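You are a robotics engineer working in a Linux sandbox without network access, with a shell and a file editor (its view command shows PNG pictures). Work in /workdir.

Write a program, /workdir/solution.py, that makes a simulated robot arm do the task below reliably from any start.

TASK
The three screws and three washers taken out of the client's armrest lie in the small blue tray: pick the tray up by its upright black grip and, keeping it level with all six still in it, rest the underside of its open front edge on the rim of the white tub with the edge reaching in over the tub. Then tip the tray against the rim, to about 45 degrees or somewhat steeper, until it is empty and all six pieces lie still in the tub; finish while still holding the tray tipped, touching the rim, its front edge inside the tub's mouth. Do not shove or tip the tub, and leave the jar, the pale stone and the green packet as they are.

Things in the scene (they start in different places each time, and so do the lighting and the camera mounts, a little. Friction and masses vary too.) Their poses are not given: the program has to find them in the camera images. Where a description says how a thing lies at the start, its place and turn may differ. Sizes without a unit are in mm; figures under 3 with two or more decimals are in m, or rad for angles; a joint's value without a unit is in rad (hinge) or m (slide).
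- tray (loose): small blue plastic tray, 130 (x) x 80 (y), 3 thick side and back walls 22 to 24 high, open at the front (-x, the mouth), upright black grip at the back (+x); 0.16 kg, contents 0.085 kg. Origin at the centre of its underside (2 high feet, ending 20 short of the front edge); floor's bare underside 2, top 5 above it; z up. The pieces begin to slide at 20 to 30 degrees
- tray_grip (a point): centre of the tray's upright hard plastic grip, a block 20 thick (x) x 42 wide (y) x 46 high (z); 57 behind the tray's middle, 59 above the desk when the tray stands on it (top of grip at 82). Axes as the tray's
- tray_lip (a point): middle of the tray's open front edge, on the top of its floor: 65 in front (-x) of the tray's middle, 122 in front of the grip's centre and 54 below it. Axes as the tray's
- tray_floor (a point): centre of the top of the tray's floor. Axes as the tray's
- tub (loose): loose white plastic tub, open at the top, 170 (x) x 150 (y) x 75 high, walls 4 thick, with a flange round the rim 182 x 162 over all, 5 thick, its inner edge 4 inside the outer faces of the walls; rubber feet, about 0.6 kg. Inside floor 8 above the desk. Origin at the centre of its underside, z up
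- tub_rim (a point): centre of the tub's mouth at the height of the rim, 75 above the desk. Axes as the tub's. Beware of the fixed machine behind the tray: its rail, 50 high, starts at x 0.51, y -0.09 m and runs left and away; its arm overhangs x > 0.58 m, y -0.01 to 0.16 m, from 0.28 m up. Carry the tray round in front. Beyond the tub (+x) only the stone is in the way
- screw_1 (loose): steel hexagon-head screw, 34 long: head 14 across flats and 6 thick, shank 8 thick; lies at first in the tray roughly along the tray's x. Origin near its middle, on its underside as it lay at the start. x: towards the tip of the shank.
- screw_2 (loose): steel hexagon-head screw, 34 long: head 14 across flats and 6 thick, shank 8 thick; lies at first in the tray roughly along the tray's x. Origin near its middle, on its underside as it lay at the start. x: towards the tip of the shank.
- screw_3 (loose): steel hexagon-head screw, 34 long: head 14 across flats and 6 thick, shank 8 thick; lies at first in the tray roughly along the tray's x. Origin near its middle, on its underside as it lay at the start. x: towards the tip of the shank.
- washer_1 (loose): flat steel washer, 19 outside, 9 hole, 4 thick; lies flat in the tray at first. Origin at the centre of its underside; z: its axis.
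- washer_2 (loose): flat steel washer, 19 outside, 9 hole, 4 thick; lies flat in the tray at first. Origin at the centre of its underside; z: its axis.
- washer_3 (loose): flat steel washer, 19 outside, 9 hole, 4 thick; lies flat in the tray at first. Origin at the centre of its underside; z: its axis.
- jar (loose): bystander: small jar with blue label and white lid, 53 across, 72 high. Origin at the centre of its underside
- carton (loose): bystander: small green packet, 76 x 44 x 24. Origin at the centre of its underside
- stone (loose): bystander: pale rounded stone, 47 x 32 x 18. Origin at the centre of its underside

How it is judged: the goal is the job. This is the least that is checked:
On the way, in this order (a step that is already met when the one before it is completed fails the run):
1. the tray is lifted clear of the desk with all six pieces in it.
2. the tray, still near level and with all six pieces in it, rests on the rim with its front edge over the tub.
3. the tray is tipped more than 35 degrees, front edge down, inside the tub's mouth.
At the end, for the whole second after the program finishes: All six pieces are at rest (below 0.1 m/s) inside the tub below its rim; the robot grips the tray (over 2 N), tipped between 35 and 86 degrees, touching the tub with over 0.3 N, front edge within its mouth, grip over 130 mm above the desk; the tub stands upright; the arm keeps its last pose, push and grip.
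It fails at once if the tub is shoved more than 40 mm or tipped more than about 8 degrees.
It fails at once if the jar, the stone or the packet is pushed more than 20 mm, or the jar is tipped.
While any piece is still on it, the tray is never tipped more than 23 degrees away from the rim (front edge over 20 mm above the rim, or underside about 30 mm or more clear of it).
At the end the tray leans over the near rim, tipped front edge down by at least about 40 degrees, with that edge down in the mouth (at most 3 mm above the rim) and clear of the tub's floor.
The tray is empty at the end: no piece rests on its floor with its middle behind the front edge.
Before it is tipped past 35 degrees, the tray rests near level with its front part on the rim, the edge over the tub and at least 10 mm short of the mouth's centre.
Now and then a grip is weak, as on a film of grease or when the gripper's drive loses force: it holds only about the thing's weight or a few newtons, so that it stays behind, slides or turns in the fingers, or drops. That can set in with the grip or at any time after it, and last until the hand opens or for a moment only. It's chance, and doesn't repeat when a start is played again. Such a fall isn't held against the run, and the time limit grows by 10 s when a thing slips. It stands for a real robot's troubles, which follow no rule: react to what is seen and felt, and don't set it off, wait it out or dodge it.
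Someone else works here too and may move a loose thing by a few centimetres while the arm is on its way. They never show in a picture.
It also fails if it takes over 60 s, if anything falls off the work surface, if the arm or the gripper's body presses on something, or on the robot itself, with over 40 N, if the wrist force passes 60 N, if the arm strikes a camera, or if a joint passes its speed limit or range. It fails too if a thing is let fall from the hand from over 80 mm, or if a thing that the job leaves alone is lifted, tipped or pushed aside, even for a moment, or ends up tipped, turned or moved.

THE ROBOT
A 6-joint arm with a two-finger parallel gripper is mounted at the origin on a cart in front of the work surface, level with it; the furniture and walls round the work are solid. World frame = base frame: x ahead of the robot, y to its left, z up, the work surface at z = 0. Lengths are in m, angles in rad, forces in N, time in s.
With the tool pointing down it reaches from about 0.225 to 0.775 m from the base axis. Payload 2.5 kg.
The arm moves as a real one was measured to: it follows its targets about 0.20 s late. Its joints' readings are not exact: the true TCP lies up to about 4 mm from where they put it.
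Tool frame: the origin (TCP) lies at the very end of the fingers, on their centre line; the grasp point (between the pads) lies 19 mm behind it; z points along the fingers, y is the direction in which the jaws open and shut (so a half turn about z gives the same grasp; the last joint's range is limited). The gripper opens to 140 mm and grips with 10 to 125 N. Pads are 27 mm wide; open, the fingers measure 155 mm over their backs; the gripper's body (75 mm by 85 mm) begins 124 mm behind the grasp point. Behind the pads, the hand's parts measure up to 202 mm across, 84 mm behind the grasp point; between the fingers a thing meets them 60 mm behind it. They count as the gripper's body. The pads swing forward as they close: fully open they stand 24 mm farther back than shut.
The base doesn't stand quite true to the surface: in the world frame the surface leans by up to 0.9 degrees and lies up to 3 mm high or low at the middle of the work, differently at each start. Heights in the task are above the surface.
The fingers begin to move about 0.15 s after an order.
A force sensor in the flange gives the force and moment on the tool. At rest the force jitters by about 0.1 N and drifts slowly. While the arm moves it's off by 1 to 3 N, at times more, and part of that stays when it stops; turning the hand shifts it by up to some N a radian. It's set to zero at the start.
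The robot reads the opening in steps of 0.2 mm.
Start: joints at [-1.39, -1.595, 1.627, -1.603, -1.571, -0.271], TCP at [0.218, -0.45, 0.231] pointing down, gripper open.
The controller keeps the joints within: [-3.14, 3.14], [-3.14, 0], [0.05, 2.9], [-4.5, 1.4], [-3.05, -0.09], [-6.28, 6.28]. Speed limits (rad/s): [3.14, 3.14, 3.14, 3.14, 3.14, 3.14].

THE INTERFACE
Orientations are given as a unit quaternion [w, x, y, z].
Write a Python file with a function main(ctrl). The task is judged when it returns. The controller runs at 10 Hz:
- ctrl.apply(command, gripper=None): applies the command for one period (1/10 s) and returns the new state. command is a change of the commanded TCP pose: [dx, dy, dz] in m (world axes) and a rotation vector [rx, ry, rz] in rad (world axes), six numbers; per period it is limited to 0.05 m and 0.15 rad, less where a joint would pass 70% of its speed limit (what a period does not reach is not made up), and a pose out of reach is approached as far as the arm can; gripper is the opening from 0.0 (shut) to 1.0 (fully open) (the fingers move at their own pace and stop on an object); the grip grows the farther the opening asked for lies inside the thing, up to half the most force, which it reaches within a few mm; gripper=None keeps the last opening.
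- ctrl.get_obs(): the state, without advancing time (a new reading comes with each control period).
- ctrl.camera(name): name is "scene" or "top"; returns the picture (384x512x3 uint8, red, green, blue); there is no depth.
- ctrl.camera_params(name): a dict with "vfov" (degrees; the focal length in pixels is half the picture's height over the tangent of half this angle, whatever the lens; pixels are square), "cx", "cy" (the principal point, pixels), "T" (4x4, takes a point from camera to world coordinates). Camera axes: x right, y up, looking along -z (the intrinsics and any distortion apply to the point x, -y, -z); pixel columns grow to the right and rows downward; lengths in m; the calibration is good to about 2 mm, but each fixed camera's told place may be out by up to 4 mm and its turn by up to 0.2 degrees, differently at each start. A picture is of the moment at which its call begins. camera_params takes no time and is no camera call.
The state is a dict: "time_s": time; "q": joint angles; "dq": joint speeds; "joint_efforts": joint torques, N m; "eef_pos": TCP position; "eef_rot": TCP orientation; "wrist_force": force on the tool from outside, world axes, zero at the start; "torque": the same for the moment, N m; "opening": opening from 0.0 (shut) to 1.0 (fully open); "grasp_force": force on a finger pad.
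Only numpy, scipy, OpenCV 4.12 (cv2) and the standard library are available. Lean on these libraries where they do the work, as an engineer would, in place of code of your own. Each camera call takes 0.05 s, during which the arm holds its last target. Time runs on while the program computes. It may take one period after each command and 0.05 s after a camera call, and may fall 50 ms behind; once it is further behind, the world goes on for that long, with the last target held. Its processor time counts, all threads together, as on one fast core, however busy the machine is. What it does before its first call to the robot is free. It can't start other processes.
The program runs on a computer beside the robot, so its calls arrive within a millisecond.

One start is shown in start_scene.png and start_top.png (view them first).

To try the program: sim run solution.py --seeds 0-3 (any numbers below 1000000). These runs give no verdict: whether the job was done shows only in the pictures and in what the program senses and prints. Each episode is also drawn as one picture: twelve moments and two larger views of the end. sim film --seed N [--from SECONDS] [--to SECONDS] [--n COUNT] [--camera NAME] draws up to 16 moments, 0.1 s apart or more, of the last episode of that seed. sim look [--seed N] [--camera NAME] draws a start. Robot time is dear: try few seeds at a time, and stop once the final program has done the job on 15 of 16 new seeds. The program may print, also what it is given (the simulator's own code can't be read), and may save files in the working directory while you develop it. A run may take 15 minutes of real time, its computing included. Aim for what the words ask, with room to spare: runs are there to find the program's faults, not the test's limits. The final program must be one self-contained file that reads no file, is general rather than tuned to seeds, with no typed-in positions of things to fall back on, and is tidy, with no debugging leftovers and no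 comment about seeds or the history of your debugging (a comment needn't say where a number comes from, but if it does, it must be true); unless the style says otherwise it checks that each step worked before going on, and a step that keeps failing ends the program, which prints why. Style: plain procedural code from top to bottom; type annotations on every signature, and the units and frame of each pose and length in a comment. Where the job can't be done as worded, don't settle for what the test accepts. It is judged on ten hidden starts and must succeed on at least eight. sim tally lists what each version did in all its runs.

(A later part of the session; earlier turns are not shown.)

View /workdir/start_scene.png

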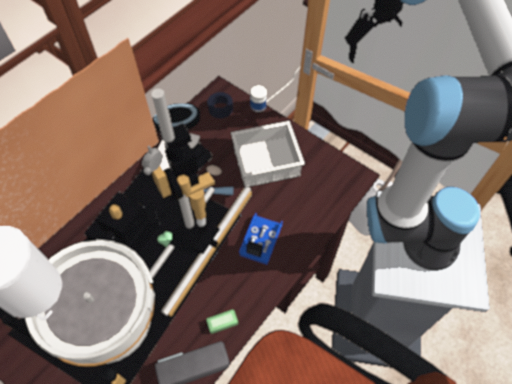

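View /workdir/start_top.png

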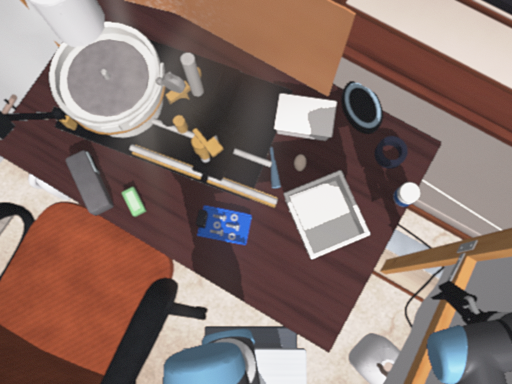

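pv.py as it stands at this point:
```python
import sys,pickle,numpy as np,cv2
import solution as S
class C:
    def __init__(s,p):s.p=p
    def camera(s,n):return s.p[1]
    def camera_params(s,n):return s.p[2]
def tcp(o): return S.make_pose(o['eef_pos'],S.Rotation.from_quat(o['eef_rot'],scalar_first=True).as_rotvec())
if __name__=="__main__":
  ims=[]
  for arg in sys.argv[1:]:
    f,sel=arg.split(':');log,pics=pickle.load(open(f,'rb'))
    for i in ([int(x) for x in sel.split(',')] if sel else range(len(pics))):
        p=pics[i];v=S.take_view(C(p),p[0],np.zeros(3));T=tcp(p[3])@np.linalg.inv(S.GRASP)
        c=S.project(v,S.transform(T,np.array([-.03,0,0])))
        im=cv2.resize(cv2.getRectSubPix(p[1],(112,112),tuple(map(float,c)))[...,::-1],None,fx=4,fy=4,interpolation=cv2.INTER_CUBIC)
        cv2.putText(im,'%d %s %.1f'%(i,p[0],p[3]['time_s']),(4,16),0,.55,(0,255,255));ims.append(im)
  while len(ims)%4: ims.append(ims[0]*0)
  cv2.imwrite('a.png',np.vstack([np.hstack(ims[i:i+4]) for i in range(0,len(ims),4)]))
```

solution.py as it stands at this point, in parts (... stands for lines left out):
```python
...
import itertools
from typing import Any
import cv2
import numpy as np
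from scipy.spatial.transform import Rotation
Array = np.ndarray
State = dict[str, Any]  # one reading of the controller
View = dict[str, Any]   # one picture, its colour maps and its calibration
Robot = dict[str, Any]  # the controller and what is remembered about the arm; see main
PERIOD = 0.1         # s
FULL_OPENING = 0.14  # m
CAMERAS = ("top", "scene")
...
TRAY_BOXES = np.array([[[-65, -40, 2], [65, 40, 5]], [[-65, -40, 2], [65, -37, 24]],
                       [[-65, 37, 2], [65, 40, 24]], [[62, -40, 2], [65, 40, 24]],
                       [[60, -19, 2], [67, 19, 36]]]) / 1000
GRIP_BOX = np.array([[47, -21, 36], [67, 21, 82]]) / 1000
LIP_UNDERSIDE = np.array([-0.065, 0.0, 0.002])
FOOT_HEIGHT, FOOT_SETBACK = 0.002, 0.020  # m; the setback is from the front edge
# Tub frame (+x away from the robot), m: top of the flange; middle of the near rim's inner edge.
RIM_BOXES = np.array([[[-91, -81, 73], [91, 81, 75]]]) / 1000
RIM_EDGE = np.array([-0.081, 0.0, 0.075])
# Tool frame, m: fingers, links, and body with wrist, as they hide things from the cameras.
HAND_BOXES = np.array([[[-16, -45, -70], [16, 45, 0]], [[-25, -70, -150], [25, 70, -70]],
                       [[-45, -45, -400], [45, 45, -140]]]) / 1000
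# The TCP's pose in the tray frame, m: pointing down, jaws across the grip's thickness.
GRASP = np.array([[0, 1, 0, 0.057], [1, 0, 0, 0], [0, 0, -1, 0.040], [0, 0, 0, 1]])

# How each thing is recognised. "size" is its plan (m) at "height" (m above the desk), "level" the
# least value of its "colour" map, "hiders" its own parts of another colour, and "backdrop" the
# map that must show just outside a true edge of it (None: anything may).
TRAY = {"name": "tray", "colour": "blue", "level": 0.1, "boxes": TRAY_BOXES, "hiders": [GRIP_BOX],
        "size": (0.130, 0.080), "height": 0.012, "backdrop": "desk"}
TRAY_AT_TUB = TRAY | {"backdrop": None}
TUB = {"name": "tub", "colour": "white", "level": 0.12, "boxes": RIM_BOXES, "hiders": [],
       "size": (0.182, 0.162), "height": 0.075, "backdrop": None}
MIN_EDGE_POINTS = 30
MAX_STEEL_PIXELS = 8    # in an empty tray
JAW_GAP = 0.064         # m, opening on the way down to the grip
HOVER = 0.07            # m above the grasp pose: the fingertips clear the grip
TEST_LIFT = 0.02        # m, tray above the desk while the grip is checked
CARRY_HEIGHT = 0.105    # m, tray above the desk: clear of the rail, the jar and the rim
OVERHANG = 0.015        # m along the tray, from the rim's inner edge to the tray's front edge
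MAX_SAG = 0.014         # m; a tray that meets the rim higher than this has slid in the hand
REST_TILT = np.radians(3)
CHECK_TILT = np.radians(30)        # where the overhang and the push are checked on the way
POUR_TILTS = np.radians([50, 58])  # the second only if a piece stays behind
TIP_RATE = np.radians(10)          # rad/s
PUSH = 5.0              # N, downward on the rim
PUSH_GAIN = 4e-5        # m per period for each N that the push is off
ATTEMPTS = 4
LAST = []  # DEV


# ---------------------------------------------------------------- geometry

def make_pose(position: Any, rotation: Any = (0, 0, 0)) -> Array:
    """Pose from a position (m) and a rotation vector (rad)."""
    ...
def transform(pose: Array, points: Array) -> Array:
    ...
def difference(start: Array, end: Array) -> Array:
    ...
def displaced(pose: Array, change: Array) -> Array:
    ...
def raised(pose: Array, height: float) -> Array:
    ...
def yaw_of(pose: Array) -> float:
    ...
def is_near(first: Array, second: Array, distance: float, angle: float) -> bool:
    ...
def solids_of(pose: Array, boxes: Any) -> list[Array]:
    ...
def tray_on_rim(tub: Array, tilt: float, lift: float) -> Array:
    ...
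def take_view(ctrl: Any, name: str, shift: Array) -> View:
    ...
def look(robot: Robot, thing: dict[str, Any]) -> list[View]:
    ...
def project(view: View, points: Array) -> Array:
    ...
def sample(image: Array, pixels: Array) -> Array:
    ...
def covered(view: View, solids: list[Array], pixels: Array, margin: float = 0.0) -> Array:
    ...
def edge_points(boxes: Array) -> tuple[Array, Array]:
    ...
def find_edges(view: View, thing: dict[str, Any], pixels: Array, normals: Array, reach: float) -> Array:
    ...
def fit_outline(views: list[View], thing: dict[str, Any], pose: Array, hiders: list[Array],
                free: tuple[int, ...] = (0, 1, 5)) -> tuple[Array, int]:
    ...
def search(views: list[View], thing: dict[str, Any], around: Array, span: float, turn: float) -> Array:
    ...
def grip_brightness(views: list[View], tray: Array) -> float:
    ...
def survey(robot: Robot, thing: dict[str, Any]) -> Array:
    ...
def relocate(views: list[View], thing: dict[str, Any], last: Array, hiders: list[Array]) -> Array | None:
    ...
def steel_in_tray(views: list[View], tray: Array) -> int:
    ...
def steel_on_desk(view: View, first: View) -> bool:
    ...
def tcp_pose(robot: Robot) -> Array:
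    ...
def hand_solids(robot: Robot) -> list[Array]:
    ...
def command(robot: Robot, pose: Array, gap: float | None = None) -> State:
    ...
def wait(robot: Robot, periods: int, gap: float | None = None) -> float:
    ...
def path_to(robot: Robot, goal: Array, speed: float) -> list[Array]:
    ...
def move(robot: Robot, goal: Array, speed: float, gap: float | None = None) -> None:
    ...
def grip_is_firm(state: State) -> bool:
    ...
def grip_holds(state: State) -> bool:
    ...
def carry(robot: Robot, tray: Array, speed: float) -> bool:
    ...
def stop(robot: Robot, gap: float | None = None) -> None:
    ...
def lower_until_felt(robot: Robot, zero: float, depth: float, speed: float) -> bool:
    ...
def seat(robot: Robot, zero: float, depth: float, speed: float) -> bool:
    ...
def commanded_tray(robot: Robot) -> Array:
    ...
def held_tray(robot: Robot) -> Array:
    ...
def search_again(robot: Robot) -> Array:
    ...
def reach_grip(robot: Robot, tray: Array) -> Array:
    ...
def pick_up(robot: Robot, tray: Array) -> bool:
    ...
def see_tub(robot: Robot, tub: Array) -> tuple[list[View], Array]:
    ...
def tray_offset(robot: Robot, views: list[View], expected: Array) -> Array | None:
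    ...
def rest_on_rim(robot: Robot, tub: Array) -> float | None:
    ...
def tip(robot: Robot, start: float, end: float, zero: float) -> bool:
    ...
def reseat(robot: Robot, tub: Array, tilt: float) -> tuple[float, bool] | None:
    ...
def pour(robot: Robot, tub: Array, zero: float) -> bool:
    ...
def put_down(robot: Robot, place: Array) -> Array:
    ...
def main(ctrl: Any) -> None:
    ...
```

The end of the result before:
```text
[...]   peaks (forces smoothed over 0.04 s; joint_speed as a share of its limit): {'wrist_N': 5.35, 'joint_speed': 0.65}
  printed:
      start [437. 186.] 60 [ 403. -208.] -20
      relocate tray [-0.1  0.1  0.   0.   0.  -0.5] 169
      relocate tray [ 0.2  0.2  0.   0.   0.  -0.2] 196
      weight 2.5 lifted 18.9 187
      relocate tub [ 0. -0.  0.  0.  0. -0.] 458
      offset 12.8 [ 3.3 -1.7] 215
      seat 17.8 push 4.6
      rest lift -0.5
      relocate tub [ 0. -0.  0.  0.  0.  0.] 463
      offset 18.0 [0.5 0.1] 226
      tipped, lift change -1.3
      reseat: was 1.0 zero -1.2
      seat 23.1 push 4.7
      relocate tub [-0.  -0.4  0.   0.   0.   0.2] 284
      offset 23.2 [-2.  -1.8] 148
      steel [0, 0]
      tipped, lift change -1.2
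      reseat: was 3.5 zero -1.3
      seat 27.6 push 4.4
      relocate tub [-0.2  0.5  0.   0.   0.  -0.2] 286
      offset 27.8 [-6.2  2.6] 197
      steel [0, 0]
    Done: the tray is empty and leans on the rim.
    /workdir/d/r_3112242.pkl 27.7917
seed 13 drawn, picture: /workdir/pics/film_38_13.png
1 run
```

```bash
cd /workdir; echo '{"lie":17.9}' > fault.json; sim run dev.py --seeds 13; rm fault.json; sim film --seed 13 --from 24 --to 39 --n 16
```

```text
seed 13: ran (59.22 s, 0.57 s of it while the program computed)
  peaks (forces smoothed over 0.04 s; joint_speed as a share of its limit): {'wrist_N': 5.45, 'joint_speed': 0.65}
  printed:
      start [437. 186.] 60 [ 403. -208.] -20
      relocate tray [-0.1  0.1  0.   0.   0.  -0.5] 169
      relocate tray [ 0.1  0.2  0.   0.   0.  -0.3] 195
      weight 2.6 lifted 18.7 187
      relocate tub [ 0. -0.  0.  0.  0. -0.] 459
      offset 12.7 [ 3.3 -1.6] 212
      seat 17.7 push 4.8
      rest lift -0.5
      relocate tub [ 0. -0.  0.  0.  0.  0.] 463
      offset 17.9 [0.6 0.2] 219
      tipped, lift change -1.2
      reseat: was 1.6 zero -1.0
      seat 23.0 push 4.5
      relocate tub [-0.  -0.4  0.   0.   0.   0.2] 284
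      offset 23.1 [-2.3 -1.8] 145
      steel [0, 0]
    The tray slipped: setting it down to grip it again.
      put down {'time_s': 24.692, 'grasp_force': 62.938, 'opening': 0.134}
      relocate tray [-1.3 -1.8  0.   0.   0.  -0.7] 170
      relocate tray [-1.1 -1.8  0.   0.   0.  -0.7] 191
      weight 2.3 lifted 19.4 186
      relocate tub [ 0.  -0.   0.   0.   0.  -0.1] 459
      offset 42.9 [ 2.9 -1.5] 219
      seat 48.0 push 4.8
      rest lift -1.0
      relocate tub [ 0. -0.  0.  0.  0.  0.] 463
      offset 48.1 [ 0.4 -0.3] 228
      tipped, lift change -0.7
      reseat: was 1.9 zero -1.1
      seat 53.2 push 4.2
      relocate tub [-0.  -0.4  0.   0.   0.   0.2] 283
      offset 53.4 [-2.2 -1.9] 144
      steel [0, 0]
      tipped, lift change -1.2
      reseat: was 3.8 zero -1.4
      seat 57.8 push 4.8
      relocate tub [-0.2  0.6  0.   0.   0.  -0.2] 285
      offset 57.9 [-6.1  2.6] 204
      steel [0, 0]
    Done: the tray is empty and leans on the rim.
    /workdir/d/r_3112242.pkl 57.85
seed 13 drawn, picture: /workdir/pics/film_39_13.png
1 run
picture: /workdir/pics/part_0_13.png
```

View /workdir/pics/part_0_13.png

```bash
cd /workdir; sed -n '/^def path_to/,$p' solution.py
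```

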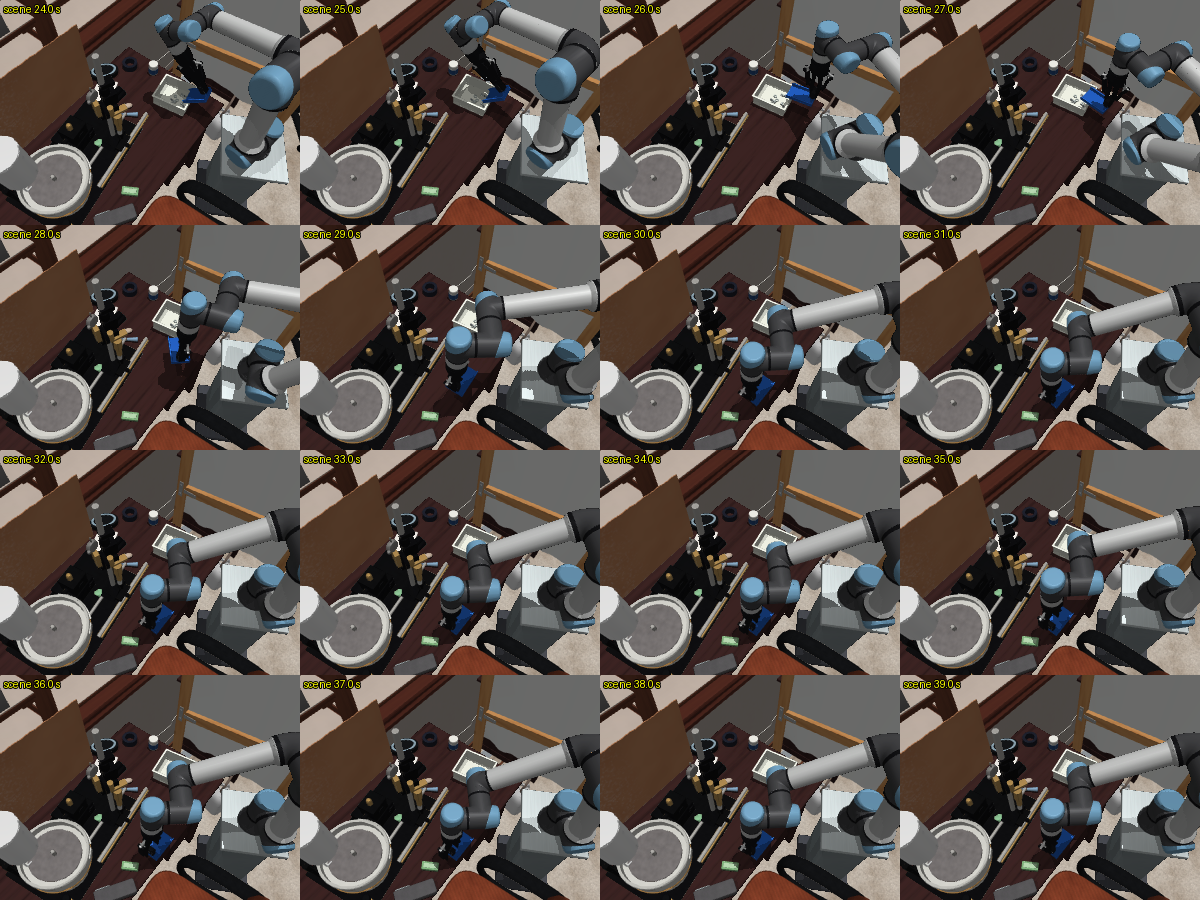

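```text
def path_to(robot: Robot, goal: Array, speed: float) -> list[Array]:
    """TCP poses, one per period, that ease to `goal` at about `speed` (m/s) and at most 0.8 rad/s."""
    start = robot["target"]
    change = difference(start, goal)
    seconds = 0.3 + max(np.linalg.norm(change[:3]) / speed, np.linalg.norm(change[3:]) / 0.8)
    count = int(np.ceil(seconds / PERIOD))
    return [displaced(start, change * (1 - np.cos(np.pi * k / count)) / 2) for k in range(1, count + 1)]


def move(robot: Robot, goal: Array, speed: float, gap: float | None = None) -> None:
    """Move the TCP to the pose `goal` at about `speed` (m/s)."""
    for pose in path_to(robot, goal, speed):
        command(robot, pose, gap)


def grip_is_firm(state: State) -> bool:
    """Whether the pads lie flat on the grip and squeeze it hard."""
    return 0.016 < state["opening"] * FULL_OPENING < 0.022 and state["grasp_force"] > 25


def grip_holds(state: State) -> bool:
    """Whether the grip is still about upright between the pads, however weakly they squeeze."""
    return 0.016 < state["opening"] * FULL_OPENING < 0.025 and state["grasp_force"] > 2.0


def carry(robot: Robot, tray: Array, speed: float) -> bool:
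    """Move the held tray to the pose `tray` at about `speed` (m/s); stop if the grip gives way."""
    return all(grip_is_firm(command(robot, pose)) for pose in path_to(robot, tray @ GRASP, speed))


def stop(robot: Robot, gap: float | None = None) -> None:
    """Take back the part of the motion that the arm has yet to make; jaws to `gap` (m) if given."""
    command(robot, raised(robot["target"], tcp_pose(robot)[2, 3] - robot["target"][2, 3]), gap)


def lower_until_felt(robot: Robot, zero: float, depth: float, speed: float) -> bool:
    """Go down at `speed` (m/s), at most `depth` (m), until the upward force rises over `zero` (N)."""
    for _ in range(int(depth / speed / PERIOD)):
        if command(robot, raised(robot["target"], -speed * PERIOD))["wrist_force"][2] - zero > 1.3:
            return True
    return False


def seat(robot: Robot, zero: float, depth: float, speed: float) -> bool:
    """Lower the tray, at `speed` (m/s) and at most `depth` (m), until it bears on the rim with PUSH.

    `zero` is the upward force (N) read while it hangs free.
    """
    lowest = robot["target"][2, 3] - depth
    while lower_until_felt(robot, zero, robot["target"][2, 3] - lowest, speed):
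        stop(robot)
        push = PUSH
        for _ in range(7):
            state = command(robot, raised(robot["target"], PUSH_GAIN * (push - PUSH)))
            push = state["wrist_force"][2] - zero
        print("  seat %.1f push %.1f" % (state["time_s"], push))  # DEV
        if not grip_holds(state):
            return False
        if push > PUSH / 2:
            return True
    return False


def commanded_tray(robot: Robot) -> Array:
    """Pose that the held tray is being sent to."""
    return robot["target"] @ np.linalg.inv(GRASP)


def held_tray(robot: Robot) -> Array:
    """Pose that the tray has if it sits in the hand as it was gripped."""
    return tcp_pose(robot) @ np.linalg.inv(GRASP)


# ---------------------------------------------------------------- steps of the job

def search_again(robot: Robot) -> Array:
    """Take the empty hand back to where it started, out of the cameras' way; return the tray's pose."""
    move(robot, raised(robot["target"], robot["home"][2, 3] - robot["target"][2, 3]), 0.25, JAW_GAP)
    move(robot, robot["home"], 0.3)
    wait(robot, 2)
    if steel_on_desk(take_view(robot["ctrl"], "top", np.zeros(3)), robot["first_view"]):
        raise RuntimeError("a piece has spilt onto the desk, so the tray no longer holds all six")
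    return survey(robot, TRAY)


def reach_grip(robot: Robot, tray: Array) -> Array:
    """Bring the open jaws round the grip, following the tray if it is moved; return its pose."""
    for _ in range(2 * ATTEMPTS):
        if np.linalg.norm(robot["target"][:2, 3] - (tray @ GRASP)[:2, 3]) > 0.1:
            move(robot, raised(tray @ GRASP, 2 * HOVER), 0.3, JAW_GAP)
        move(robot, raised(tray @ GRASP, HOVER), 0.15, JAW_GAP)
        zero = wait(robot, 2)
        seen = relocate(look(robot, TRAY), TRAY, tray, [])
        if seen is not None and is_near(tray, seen, 0.005, 0.05):
            descent = path_to(robot, tray @ GRASP, 0.07)
            if all(command(robot, pose)["wrist_force"][2] - zero < 6 for pose in descent):
                wait(robot, 1)
                seen = relocate(look(robot, TRAY), TRAY, tray, [])
                if seen is not None and is_near(tray, seen, 0.007, 0.08):
                    return tray
            stop(robot)
            move(robot, raised(tray @ GRASP, HOVER), 0.15)
        tray = search_again(robot) if seen is None else seen
    raise RuntimeError("the jaws could not be brought round the tray's grip")


def pick_up(robot: Robot, tray: Array) -> bool:
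    """Close on the grip, lift the tray a little off the desk and check that it came along."""
    unloaded = wait(robot, 1)
    wait(robot, 5, 0.0)
    standing, _ = fit_outline(look(robot, TRAY), TRAY, tray, [], free=(0, 1, 2))
    if not carry(robot, raised(tray, TEST_LIFT), 0.05):
        return False
    weight = unloaded - wait(robot, 3)  # N
    lifted, _ = fit_outline(look(robot, TRAY), TRAY, raised(standing, TEST_LIFT), [], free=(0, 1, 2))
    print("  weight %.1f lifted %.1f" % (weight, 1e3 * (lifted - standing)[2, 3]), _)  # DEV
    return weight > 1.0 and lifted[2, 3] - standing[2, 3] > TEST_LIFT / 2


def see_tub(robot: Robot, tub: Array) -> tuple[list[View], Array]:
    """Views, and the tub's present pose, while the hand holds the tray at the tub."""
    hiders = hand_solids(robot) + solids_of(held_tray(robot), TRAY_BOXES)
    for _ in range(ATTEMPTS):
        views = look(robot, TUB)
        seen = relocate(views, TUB, tub, hiders)
        if seen is not None:
            return views, seen
    raise RuntimeError("the tub is no longer to be seen")


def tray_offset(robot: Robot, views: list[View], expected: Array) -> Array | None:
    """Where the held tray is seen (m, its own axes, z = 0) from the pose `expected`; None if lost.

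    The cameras judge height poorly, so the fit only slides the tray in the plane of its floor.
    """
    seen, count = fit_outline(views, TRAY_AT_TUB, expected, hand_solids(robot), free=(0, 1))
    offset = (np.linalg.inv(expected) @ seen)[:3, 3]
    print("  offset %.1f" % robot["ctrl"].get_obs()["time_s"], (1e3 * offset[:2]).round(1), count)  # DEV
    return offset if count >= MIN_EDGE_POINTS and grip_holds(robot["ctrl"].get_obs()) else None


def rest_on_rim(robot: Robot, tub: Array) -> float | None:
    """Carry the tray level to the near rim and lower its front part onto it.

    Returns the upward force (N) read just before the touch, or None if the tray slipped.
    """
    clearance = CARRY_HEIGHT - RIM_EDGE[2]
    correction = np.eye(4)  # tray frame: takes out the errors of the cameras, joints and grip
    for _ in range(ATTEMPTS):
        tray = commanded_tray(robot)
        if not (carry(robot, raised(tray, max(0.0, CARRY_HEIGHT - tray[2, 3])), 0.12)
                and carry(robot, tray_on_rim(tub, REST_TILT, clearance) @ correction, 0.18)):
            return None
        wait(robot, 3)
        views, seen = see_tub(robot, tub)
        offset = tray_offset(robot, views, held_tray(robot))
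        if offset is None:
            return None
        correction, moved, tub = make_pose(-offset), not is_near(tub, seen, 0.008, 0.06), seen
        if moved:
            continue
        resting = tray_on_rim(tub, REST_TILT, 0.0)
        if not carry(robot, raised(resting, clearance) @ correction, 0.05):
            return None
        zero = wait(robot, 2)
        if lower_until_felt(robot, zero, clearance - 0.009, 0.015):
            stop(robot)
        seated = seat(robot, zero, (commanded_tray(robot) - resting)[2, 3] + 0.015, 0.005)
        print("  rest lift %.1f" % (1e3 * (held_tray(robot) - resting)[2, 3]))  # DEV
        views, tub = see_tub(robot, tub)
        offset = tray_offset(robot, views, tray_on_rim(tub, REST_TILT, 0.0))
        if offset is None or (held_tray(robot) - resting)[2, 3] > MAX_SAG:
            return None
        if seated and abs(offset[0]) < 0.006 and abs(offset[1]) < 0.015:
            return zero
    raise RuntimeError("the tray's front could not be rested on the rim")


def tip(robot: Robot, start: float, end: float, zero: float) -> bool:
    """Turn the resting tray about the rim from tilt `start` to `end` (rad); False if it slipped.

    Its height is steered to keep the upward force at PUSH over the free reading `zero` (N).
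    """
    tub = commanded_tray(robot) @ np.linalg.inv(tray_on_rim(np.eye(4), start, 0.0))  # as it is felt
    lift = 0.0  # m, world z
    for tilt in np.linspace(start, end, int((end - start) / TIP_RATE / PERIOD) + 1)[1:]:
        state = command(robot, tray_on_rim(tub, tilt, lift) @ GRASP)
        if not grip_holds(state):
            return False
        lift = np.clip(lift + PUSH_GAIN * (state["wrist_force"][2] - zero - PUSH), -0.008, 0.008)
    print("  tipped, lift change %.1f" % (1e3 * lift))  # DEV
    return True


def reseat(robot: Robot, tub: Array, tilt: float) -> tuple[float, bool] | None:
    """Ease off the rim and press on it again, correcting the overhang if need be.

    The force sensor drifts as the hand turns, so only a fresh zero shows that the tray, at `tilt`
    (rad), really leans on the rim. Returns that zero (N, upward) and whether the tray looks empty,
    or None if the tray has slipped.
    """
    before = robot["ctrl"].get_obs()["wrist_force"][2]  # DEV
    for _ in range(ATTEMPTS):
        command(robot, raised(robot["target"], 0.0025))
        zero = wait(robot, 6)
        print("  reseat: was %.1f zero %.1f" % (before - zero, zero))  # DEV
        if not seat(robot, zero, 0.015, 0.003):
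            return None
        views, tub = see_tub(robot, tub)
        leaning = tray_on_rim(tub, tilt, 0.0)
        offset = tray_offset(robot, views, leaning)
        if offset is None:
            return None
        if -0.012 < offset[0] < 0.006:
            return zero, steel_in_tray(views, leaning @ make_pose(offset)) <= MAX_STEEL_PIXELS
        move(robot, raised(robot["target"], 0.004), 0.05)
        move(robot, robot["target"] @ make_pose([0, -offset[0], 0]), 0.02)  # tool y is tray x
    raise RuntimeError("the tipped tray could not be leant on the rim")


def pour(robot: Robot, tub: Array, zero: float) -> bool:
    """Tip the resting tray until it is empty and leave it leaning; False if it slipped."""
    for start, end in itertools.pairwise([REST_TILT, CHECK_TILT, *POUR_TILTS]):
        seated = reseat(robot, tub, end) if tip(robot, start, end, zero) else None
        if seated is None:
            return False
        zero, empty = seated
        if end > CHECK_TILT and empty:
            return True
    raise RuntimeError("a piece stays in the tray even at the steepest tilt")


def put_down(robot: Robot, place: Array) -> Array:
    """Set a slipping tray back on the desk at the pose `place` and let go; return where it is."""
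    print("  put down", {k: round(v, 3) for k, v in robot["ctrl"].get_obs().items() if k in ("time_s", "opening", "grasp_force")})  # DEV
    tray, route = commanded_tray(robot), []  # route: tray poses
    if np.linalg.norm(tray[:2, 3] - place[:2, 3]) > 0.01:
        high = CARRY_HEIGHT + 0.02  # m, with room for a tray that hangs low
        lip = transform(tray, LIP_UNDERSIDE)
        level = make_pose([*lip[:2], high], [0, 0, yaw_of(tray)]) @ make_pose(-LIP_UNDERSIDE)
        route = [level, raised(place, high)]
    if tray[2, 3] > 0.04:
        route.append(raised(place, 0.04))
    for waypoint in route:
        for pose in path_to(robot, waypoint @ GRASP, 0.16):
            if command(robot, pose)["opening"] * FULL_OPENING < 0.005:
                print("The tray has fallen: looking for it.")
                return search_again(robot)
    upright = robot["ctrl"].get_obs()["opening"] * FULL_OPENING < 0.028  # else it may have spilt
    lower_until_felt(robot, wait(robot, 3), commanded_tray(robot)[2, 3] - 0.001, 0.012)
    stop(robot, JAW_GAP)
    wait(robot, 3)
    return place if upright else search_again(robot)


def main(ctrl: Any) -> None:
    """Do the job, taking a fresh grip whenever the tray slips."""
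    cv2.setNumThreads(1)
    robot: Robot = {"ctrl": ctrl, "camera_shifts": {}, "first_view": take_view(ctrl, "top", np.zeros(3))}
    robot["home"] = robot["target"] = tcp_pose(robot)  # the first and the commanded TCP pose, world
    try:
        tray, tub = survey(robot, TRAY), survey(robot, TUB)
        print("  start", (tray[:2, 3] * 1e3).round(), round(57.3 * yaw_of(tray)), (tub[:2, 3] * 1e3).round(), round(57.3 * yaw_of(tub)))  # DEV
        for _ in range(ATTEMPTS):
            tray = reach_grip(robot, tray)
            zero = rest_on_rim(robot, tub) if pick_up(robot, tray) else None
            if zero is not None and pour(robot, tub, zero):
                print("Done: the tray is empty and leans on the rim.")
                return
            print("The tray slipped: setting it down to grip it again.")
            tray = put_down(robot, tray)
        raise RuntimeError("the tray keeps slipping")
    except RuntimeError as reason:
        print(f"Stopped: {reason}.")
```

```bash
cd /workdir; python3 - <<'E'
import pickle,glob,numpy as np,solution as S
from pv import tcp
np.set_printoptions(precision=2,suppress=True,linewidth=200)
for f in glob.glob('d/r_*.pkl'):
    log,pics=pickle.load(open(f,'rb'));T=tcp(pics[0][3])
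    for c,g,o in log:T=S.displaced(T,c)
    dq=np.array([o['dq'] for c,g,o in log]);q=np.array([o['q'] for c,g,o in log]);k=np.unravel_index(abs(dq).argmax(),dq.shape)
    print(S.difference(T,tcp(log[-1][2]))*[1e3,1e3,1e3,57,57,57],'t %.1f j%d %.2f'%(log[k[0]][2]['time_s'],k[1]+1,abs(dq).max()/3.14),q.min(0),q.max(0))
E
```

```text
[ 0.12 -0.08  0.08 -0.02 -0.03  0.  ] t 2.2 j6 0.61 [-1.39 -2.13  1.5  -2.11 -1.96 -0.27] [-0.03 -1.25  2.27 -0.98 -1.56  3.2 ]
[ 0.2   0.01  0.04 -0.02 -0.04 -0.  ] t 2.1 j6 0.61 [-1.39 -1.97  1.24 -2.11 -2.06 -0.27] [ 0.23 -1.07  2.08 -0.95 -1.57  2.74]
[-0.03 -0.07  0.31 -0.01 -0.01  0.01] t 1.9 j6 0.65 [-1.39 -1.94  1.16 -2.12 -2.08 -0.27] [ 0.11 -1.02  2.18 -0.97 -1.57  2.79]
[ 0.02  0.03  0.18 -0.   -0.01  0.  ] t 2.0 j6 0.64 [-1.39 -1.98  0.92 -2.12 -1.94 -0.27] [ 0.05 -0.87  2.15 -0.81 -1.57  2.68]
[ 0.19 -0.12  0.09 -0.03 -0.04 -0.  ] t 2.2 j6 0.57 [-1.39 -2.04  1.36 -2.12 -1.92 -0.27] [-0.12 -1.15  2.21 -0.92 -1.56  3.35]
[ 0.09 -0.05  0.3  -0.03 -0.03  0.01] t 1.8 j6 0.63 [-1.39 -1.98  0.8  -2.12 -1.88 -0.27] [ 0.11 -0.81  2.11 -0.7  -1.57  2.7 ]
[ 0.05 -0.03  0.28 -0.01 -0.02  0.  ] t 1.9 j6 0.65 [-1.39 -2.    1.11 -2.12 -1.97 -0.27] [ 0.15 -0.99  2.07 -0.89 -1.57  3.  ]
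[ 0.13 -0.1   0.04 -0.03 -0.04 -0.01] t 2.1 j6 0.65 [-1.39 -1.93  1.1  -2.11 -1.78 -0.27] [ 0.13 -0.99  2.12 -0.79 -1.56  3.44]
[ 0.09 -0.01  0.05 -0.   -0.02  0.01] t 2.1 j6 0.64 [-1.39 -2.11  1.59 -2.12 -2.03 -0.27] [ 0.03 -1.32  2.26 -1.06 -1.57  3.09]
[ 0.15  0.01  0.11 -0.01 -0.03 -0.  ] t 2.2 j6 0.64 [-1.39 -1.92  1.45 -2.1  -2.16 -0.27] [ 0.17 -1.19  2.11 -1.09 -1.56  3.61]
[ 0.07 -0.03  0.13 -0.01 -0.02 -0.01] t 2.3 j6 0.65 [-1.39 -1.95  0.89 -2.11 -1.76 -0.27] [ 0.19 -0.86  2.02 -0.74 -1.56  3.63]
[-0.05 -0.05  0.23 -0.01  0.   -0.  ] t 2.4 j6 0.65 [-1.39 -2.23  1.48 -2.1  -1.82 -0.27] [ 0.21 -1.25  2.28 -0.96 -1.56  3.87]
[-0.6  -1.91  0.26  0.21 -0.14  0.2 ] t 2.1 j6 0.69 [-1.39 -2.22  1.49 -2.11 -1.7  -0.27] [ 0.18 -1.23  2.31 -0.92 -1.56  3.28]
[ 0.06 -0.03  0.11 -0.01 -0.02  0.  ] t 2.1 j6 0.61 [-1.39 -2.05  1.47 -2.12 -1.97 -0.27] [-0.03 -1.24  2.23 -1.   -1.57  3.2 ]
[-0.85 -3.01  0.4   0.34 -0.08  0.3 ] t 2.0 j6 0.69 [-1.39 -1.98  1.26 -2.11 -1.9  -0.27] [ 0.18 -1.1   2.15 -0.91 -1.56  3.16]
[ 0.07 -0.03  0.08 -0.01 -0.02  0.01] t 2.0 j6 0.63 [-1.39 -2.03  1.63 -2.12 -2.17 -0.27] [-0.03 -1.33  2.21 -1.13 -1.57  3.19]
```

```bash
cd /workdir; python3 - <<'E'
import re
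s=open('solution.py').read()
s=''.join(l for l in s.splitlines(True) if not l.rstrip().endswith('# DEV'))
def rep(a,b):
    global s
    assert s.count(a)==1,(a,s.count(a)); s=s.replace(a,b)
rep("[[0, 1, 0, 0.057], [1, 0, 0, 0],","[[0, -1, 0, 0.057], [-1, 0, 0, 0],")
rep('''        move(robot, robot["target"] @ make_pose([0, -offset[0], 0]), 0.02)  # tool y is tray x''','''        move(robot, commanded_tray(robot) @ make_pose([-offset[0], 0, 0]) @ GRASP, 0.02)''')
rep('''    return 0.016 < state["opening"] * FULL_OPENING < 0.025 and state["grasp_force"] > 2.0''','''    return 0.016 < state["opening"] * FULL_OPENING < 0.025''')
a=s.index("def seat(");b=s.index("def commanded_tray")
s=s[:a]+'''def seat(robot: Robot, zero: float, depth: float, speed: float) -> float | None:
    """Lower the tray, at `speed` (m/s) and at most `depth` (m), until it bears on the rim.

    `zero` is the upward force (N) read while it hangs free. Returns the push (N) on the rim, which
    is steered to PUSH, or None if no rim is felt or the grip gives way.
    """
    lowest = robot["target"][2, 3] - depth  # m, world z
    while lower_until_felt(robot, zero, robot["target"][2, 3] - lowest, speed):
        stop(robot)
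        push = PUSH
        for _ in range(7):
            state = command(robot, raised(robot["target"], PUSH_GAIN * (push - PUSH)))
            push = float(state["wrist_force"][2] - zero)
        if not grip_holds(state):
            return None
        if push > PUSH / 2:
            return push
    return None


'''+s[b:]
a=s.index("def reach_grip(");b=s.index("def pick_up")
s=s[:a]+'''def reach_grip(robot: Robot, tray: Array) -> Array:
    """Bring the open jaws round the grip, following the tray if it is moved; return its pose."""
    for _ in range(2 * ATTEMPTS):
        grasp = tray @ GRASP
        if np.linalg.norm(robot["target"][:2, 3] - grasp[:2, 3]) > 0.1:
            move(robot, raised(grasp, 2 * HOVER), 0.3, JAW_GAP)
        if not is_near(robot["target"], grasp, 0.045, 0.01):  # else it has just let go of the grip
            move(robot, raised(grasp, HOVER), 0.15, JAW_GAP)
        zero = wait(robot, 2)
        seen = relocate(look(robot, TRAY), TRAY, tray, [])
        if seen is not None and is_near(tray, seen, 0.005, 0.05):
            descent = path_to(robot, grasp, 0.07)
            if all(command(robot, pose)["wrist_force"][2] - zero < 6 for pose in descent):
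                wait(robot, 1)
                seen = relocate(look(robot, TRAY), TRAY, tray, [])
                if seen is not None and is_near(tray, seen, 0.007, 0.08):
                    return tray
            stop(robot)
        print("The grip is not where it was expected: aiming again.")
        move(robot, raised(grasp, HOVER), 0.15)
        tray = search_again(robot) if seen is None else seen
    raise RuntimeError("the jaws could not be brought round the tray's grip")


'''+s[b:]
rep('''        if moved:
            continue
''','''        if moved:
            print("The tub has been moved: aiming again.")
            continue
''')
rep('''        seated = seat(robot, zero, (commanded''','''        push = seat(robot, zero, (commanded''')
rep('''        if seated and abs(offset[0]) < 0.006 and abs(offset[1]) < 0.015:
            return zero
''','''        if push is not None and abs(offset[0]) < 0.006 and abs(offset[1]) < 0.015:
            report(robot, REST_TILT, push, offset)
            return zero
''')
rep('''        if not seat(robot, zero, 0.015, 0.003):
            return None
''','''        push = seat(robot, zero, 0.015, 0.003)
        if push is None:
            return None
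''')
rep('''        if -0.012 < offset[0] < 0.006:
''','''        if -0.012 < offset[0] < 0.006:  # m; reaching in too far is the lesser fault
            report(robot, tilt, push, offset)
''')
rep('''        if end > CHECK_TILT and empty:
            return True
''','''        if end > CHECK_TILT and empty:
            return robot["ctrl"].get_obs()["grasp_force"] > MIN_FINAL_GRIP
''')
rep("ATTEMPTS = 4\n","MIN_FINAL_GRIP = 4.0    # N, on a pad\nATTEMPTS = 4\n")
rep('''def rest_on_rim(''','''def report(robot: Robot, tilt: float, push: float, offset: Array) -> None:
    """Print how the tray lies on the rim: `tilt` (rad), `push` (N), `offset` (m, tray axes)."""
    state = robot["ctrl"].get_obs()
    print(f"{state['time_s']:.1f} s: on the rim at {np.degrees(tilt):.0f} degrees, pushing {push:.1f} N, "
          f"gripping {state['grasp_force']:.0f} N, front edge {1000 * (OVERHANG - offset[0]):.0f} mm in.")


def rest_on_rim(''')
rep('''                print("The tray has fallen''','''                print("The tray has fallen''')
rep('''print("The tray slipped: setting it down to grip it again.")''','''print(f"{ctrl.get_obs()['time_s']:.1f} s: the grip gave way; setting the tray down to grip it again.")''')
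open('solution.py','w').write(s)
E
grep -n "DEV\|LAST\|lambda" solution.py; awk 'length>110' solution.py; sim run solution.py --seeds 100-103
```

```text
        cv2.drawContours(filled, cv2.findContours(blue, cv2.RETR_EXTERNAL, cv2.CHAIN_APPROX_SIMPLE)[0], -1, 1, -1)
    state = robot["ctrl"].apply(difference(robot["target"], pose), None if gap is None else gap / FULL_OPENING)
            print(f"{ctrl.get_obs()['time_s']:.1f} s: the grip gave way; setting the tray down to grip it again.")
seed 100: ran (27.42 s, 0.37 s of it while the program computed)
  peaks (forces smoothed over 0.04 s; joint_speed as a share of its limit): {'wrist_N': 7.59, 'joint_speed': 0.38}
  printed:
    16.4 s: on the rim at 3 degrees, pushing 5.0 N, gripping 61 N, front edge 15 mm in.
    21.6 s: on the rim at 30 degrees, pushing 4.3 N, gripping 64 N, front edge 17 mm in.
    26.1 s: on the rim at 50 degrees, pushing 4.6 N, gripping 64 N, front edge 20 mm in.
    Done: the tray is empty and leans on the rim.
seed 101: ran (26.81 s, 0.36 s of it while the program computed)
  peaks (forces smoothed over 0.04 s; joint_speed as a share of its limit): {'wrist_N': 4.5, 'joint_speed': 0.5}
  printed:
    16.0 s: on the rim at 3 degrees, pushing 4.7 N, gripping 61 N, front edge 15 mm in.
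    21.2 s: on the rim at 30 degrees, pushing 3.5 N, gripping 65 N, front edge 16 mm in.
    25.5 s: on the rim at 50 degrees, pushing 2.8 N, gripping 65 N, front edge 13 mm in.
    Done: the tray is empty and leans on the rim.
seed 102: ran (28.87 s, 0.22 s of it while the program computed)
  peaks (forces smoothed over 0.04 s; joint_speed as a share of its limit): {'wrist_N': 4.32, 'joint_speed': 0.37}
  printed:
    17.8 s: on the rim at 3 degrees, pushing 4.4 N, gripping 61 N, front edge 15 mm in.
    23.0 s: on the rim at 30 degrees, pushing 4.4 N, gripping 65 N, front edge 17 mm in.
    27.5 s: on the rim at 50 degrees, pushing 4.3 N, gripping 65 N, front edge 20 mm in.
    Done: the tray is empty and leans on the rim.
seed 103: ran (27.46 s, 0.41 s of it while the program computed)
  peaks (forces smoothed over 0.04 s; joint_speed as a share of its limit): {'wrist_N': 6.43, 'joint_speed': 0.49}
  printed:
    16.6 s: on the rim at 3 degrees, pushing 4.6 N, gripping 61 N, front edge 14 mm in.
    21.8 s: on the rim at 30 degrees, pushing 3.7 N, gripping 64 N, front edge 14 mm in.
    26.2 s: on the rim at 50 degrees, pushing 3.4 N, gripping 64 N, front edge 15 mm in.
    Done: the tray is empty and leans on the rim.
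seed 100 drawn, picture: /workdir/pics/film_43_100.png
seed 101 drawn, picture: /workdir/pics/film_43_101.png
seed 102 drawn, picture: /workdir/pics/film_43_102.png
seed 103 drawn, picture: /workdir/pics/film_43_103.png
4 run
```

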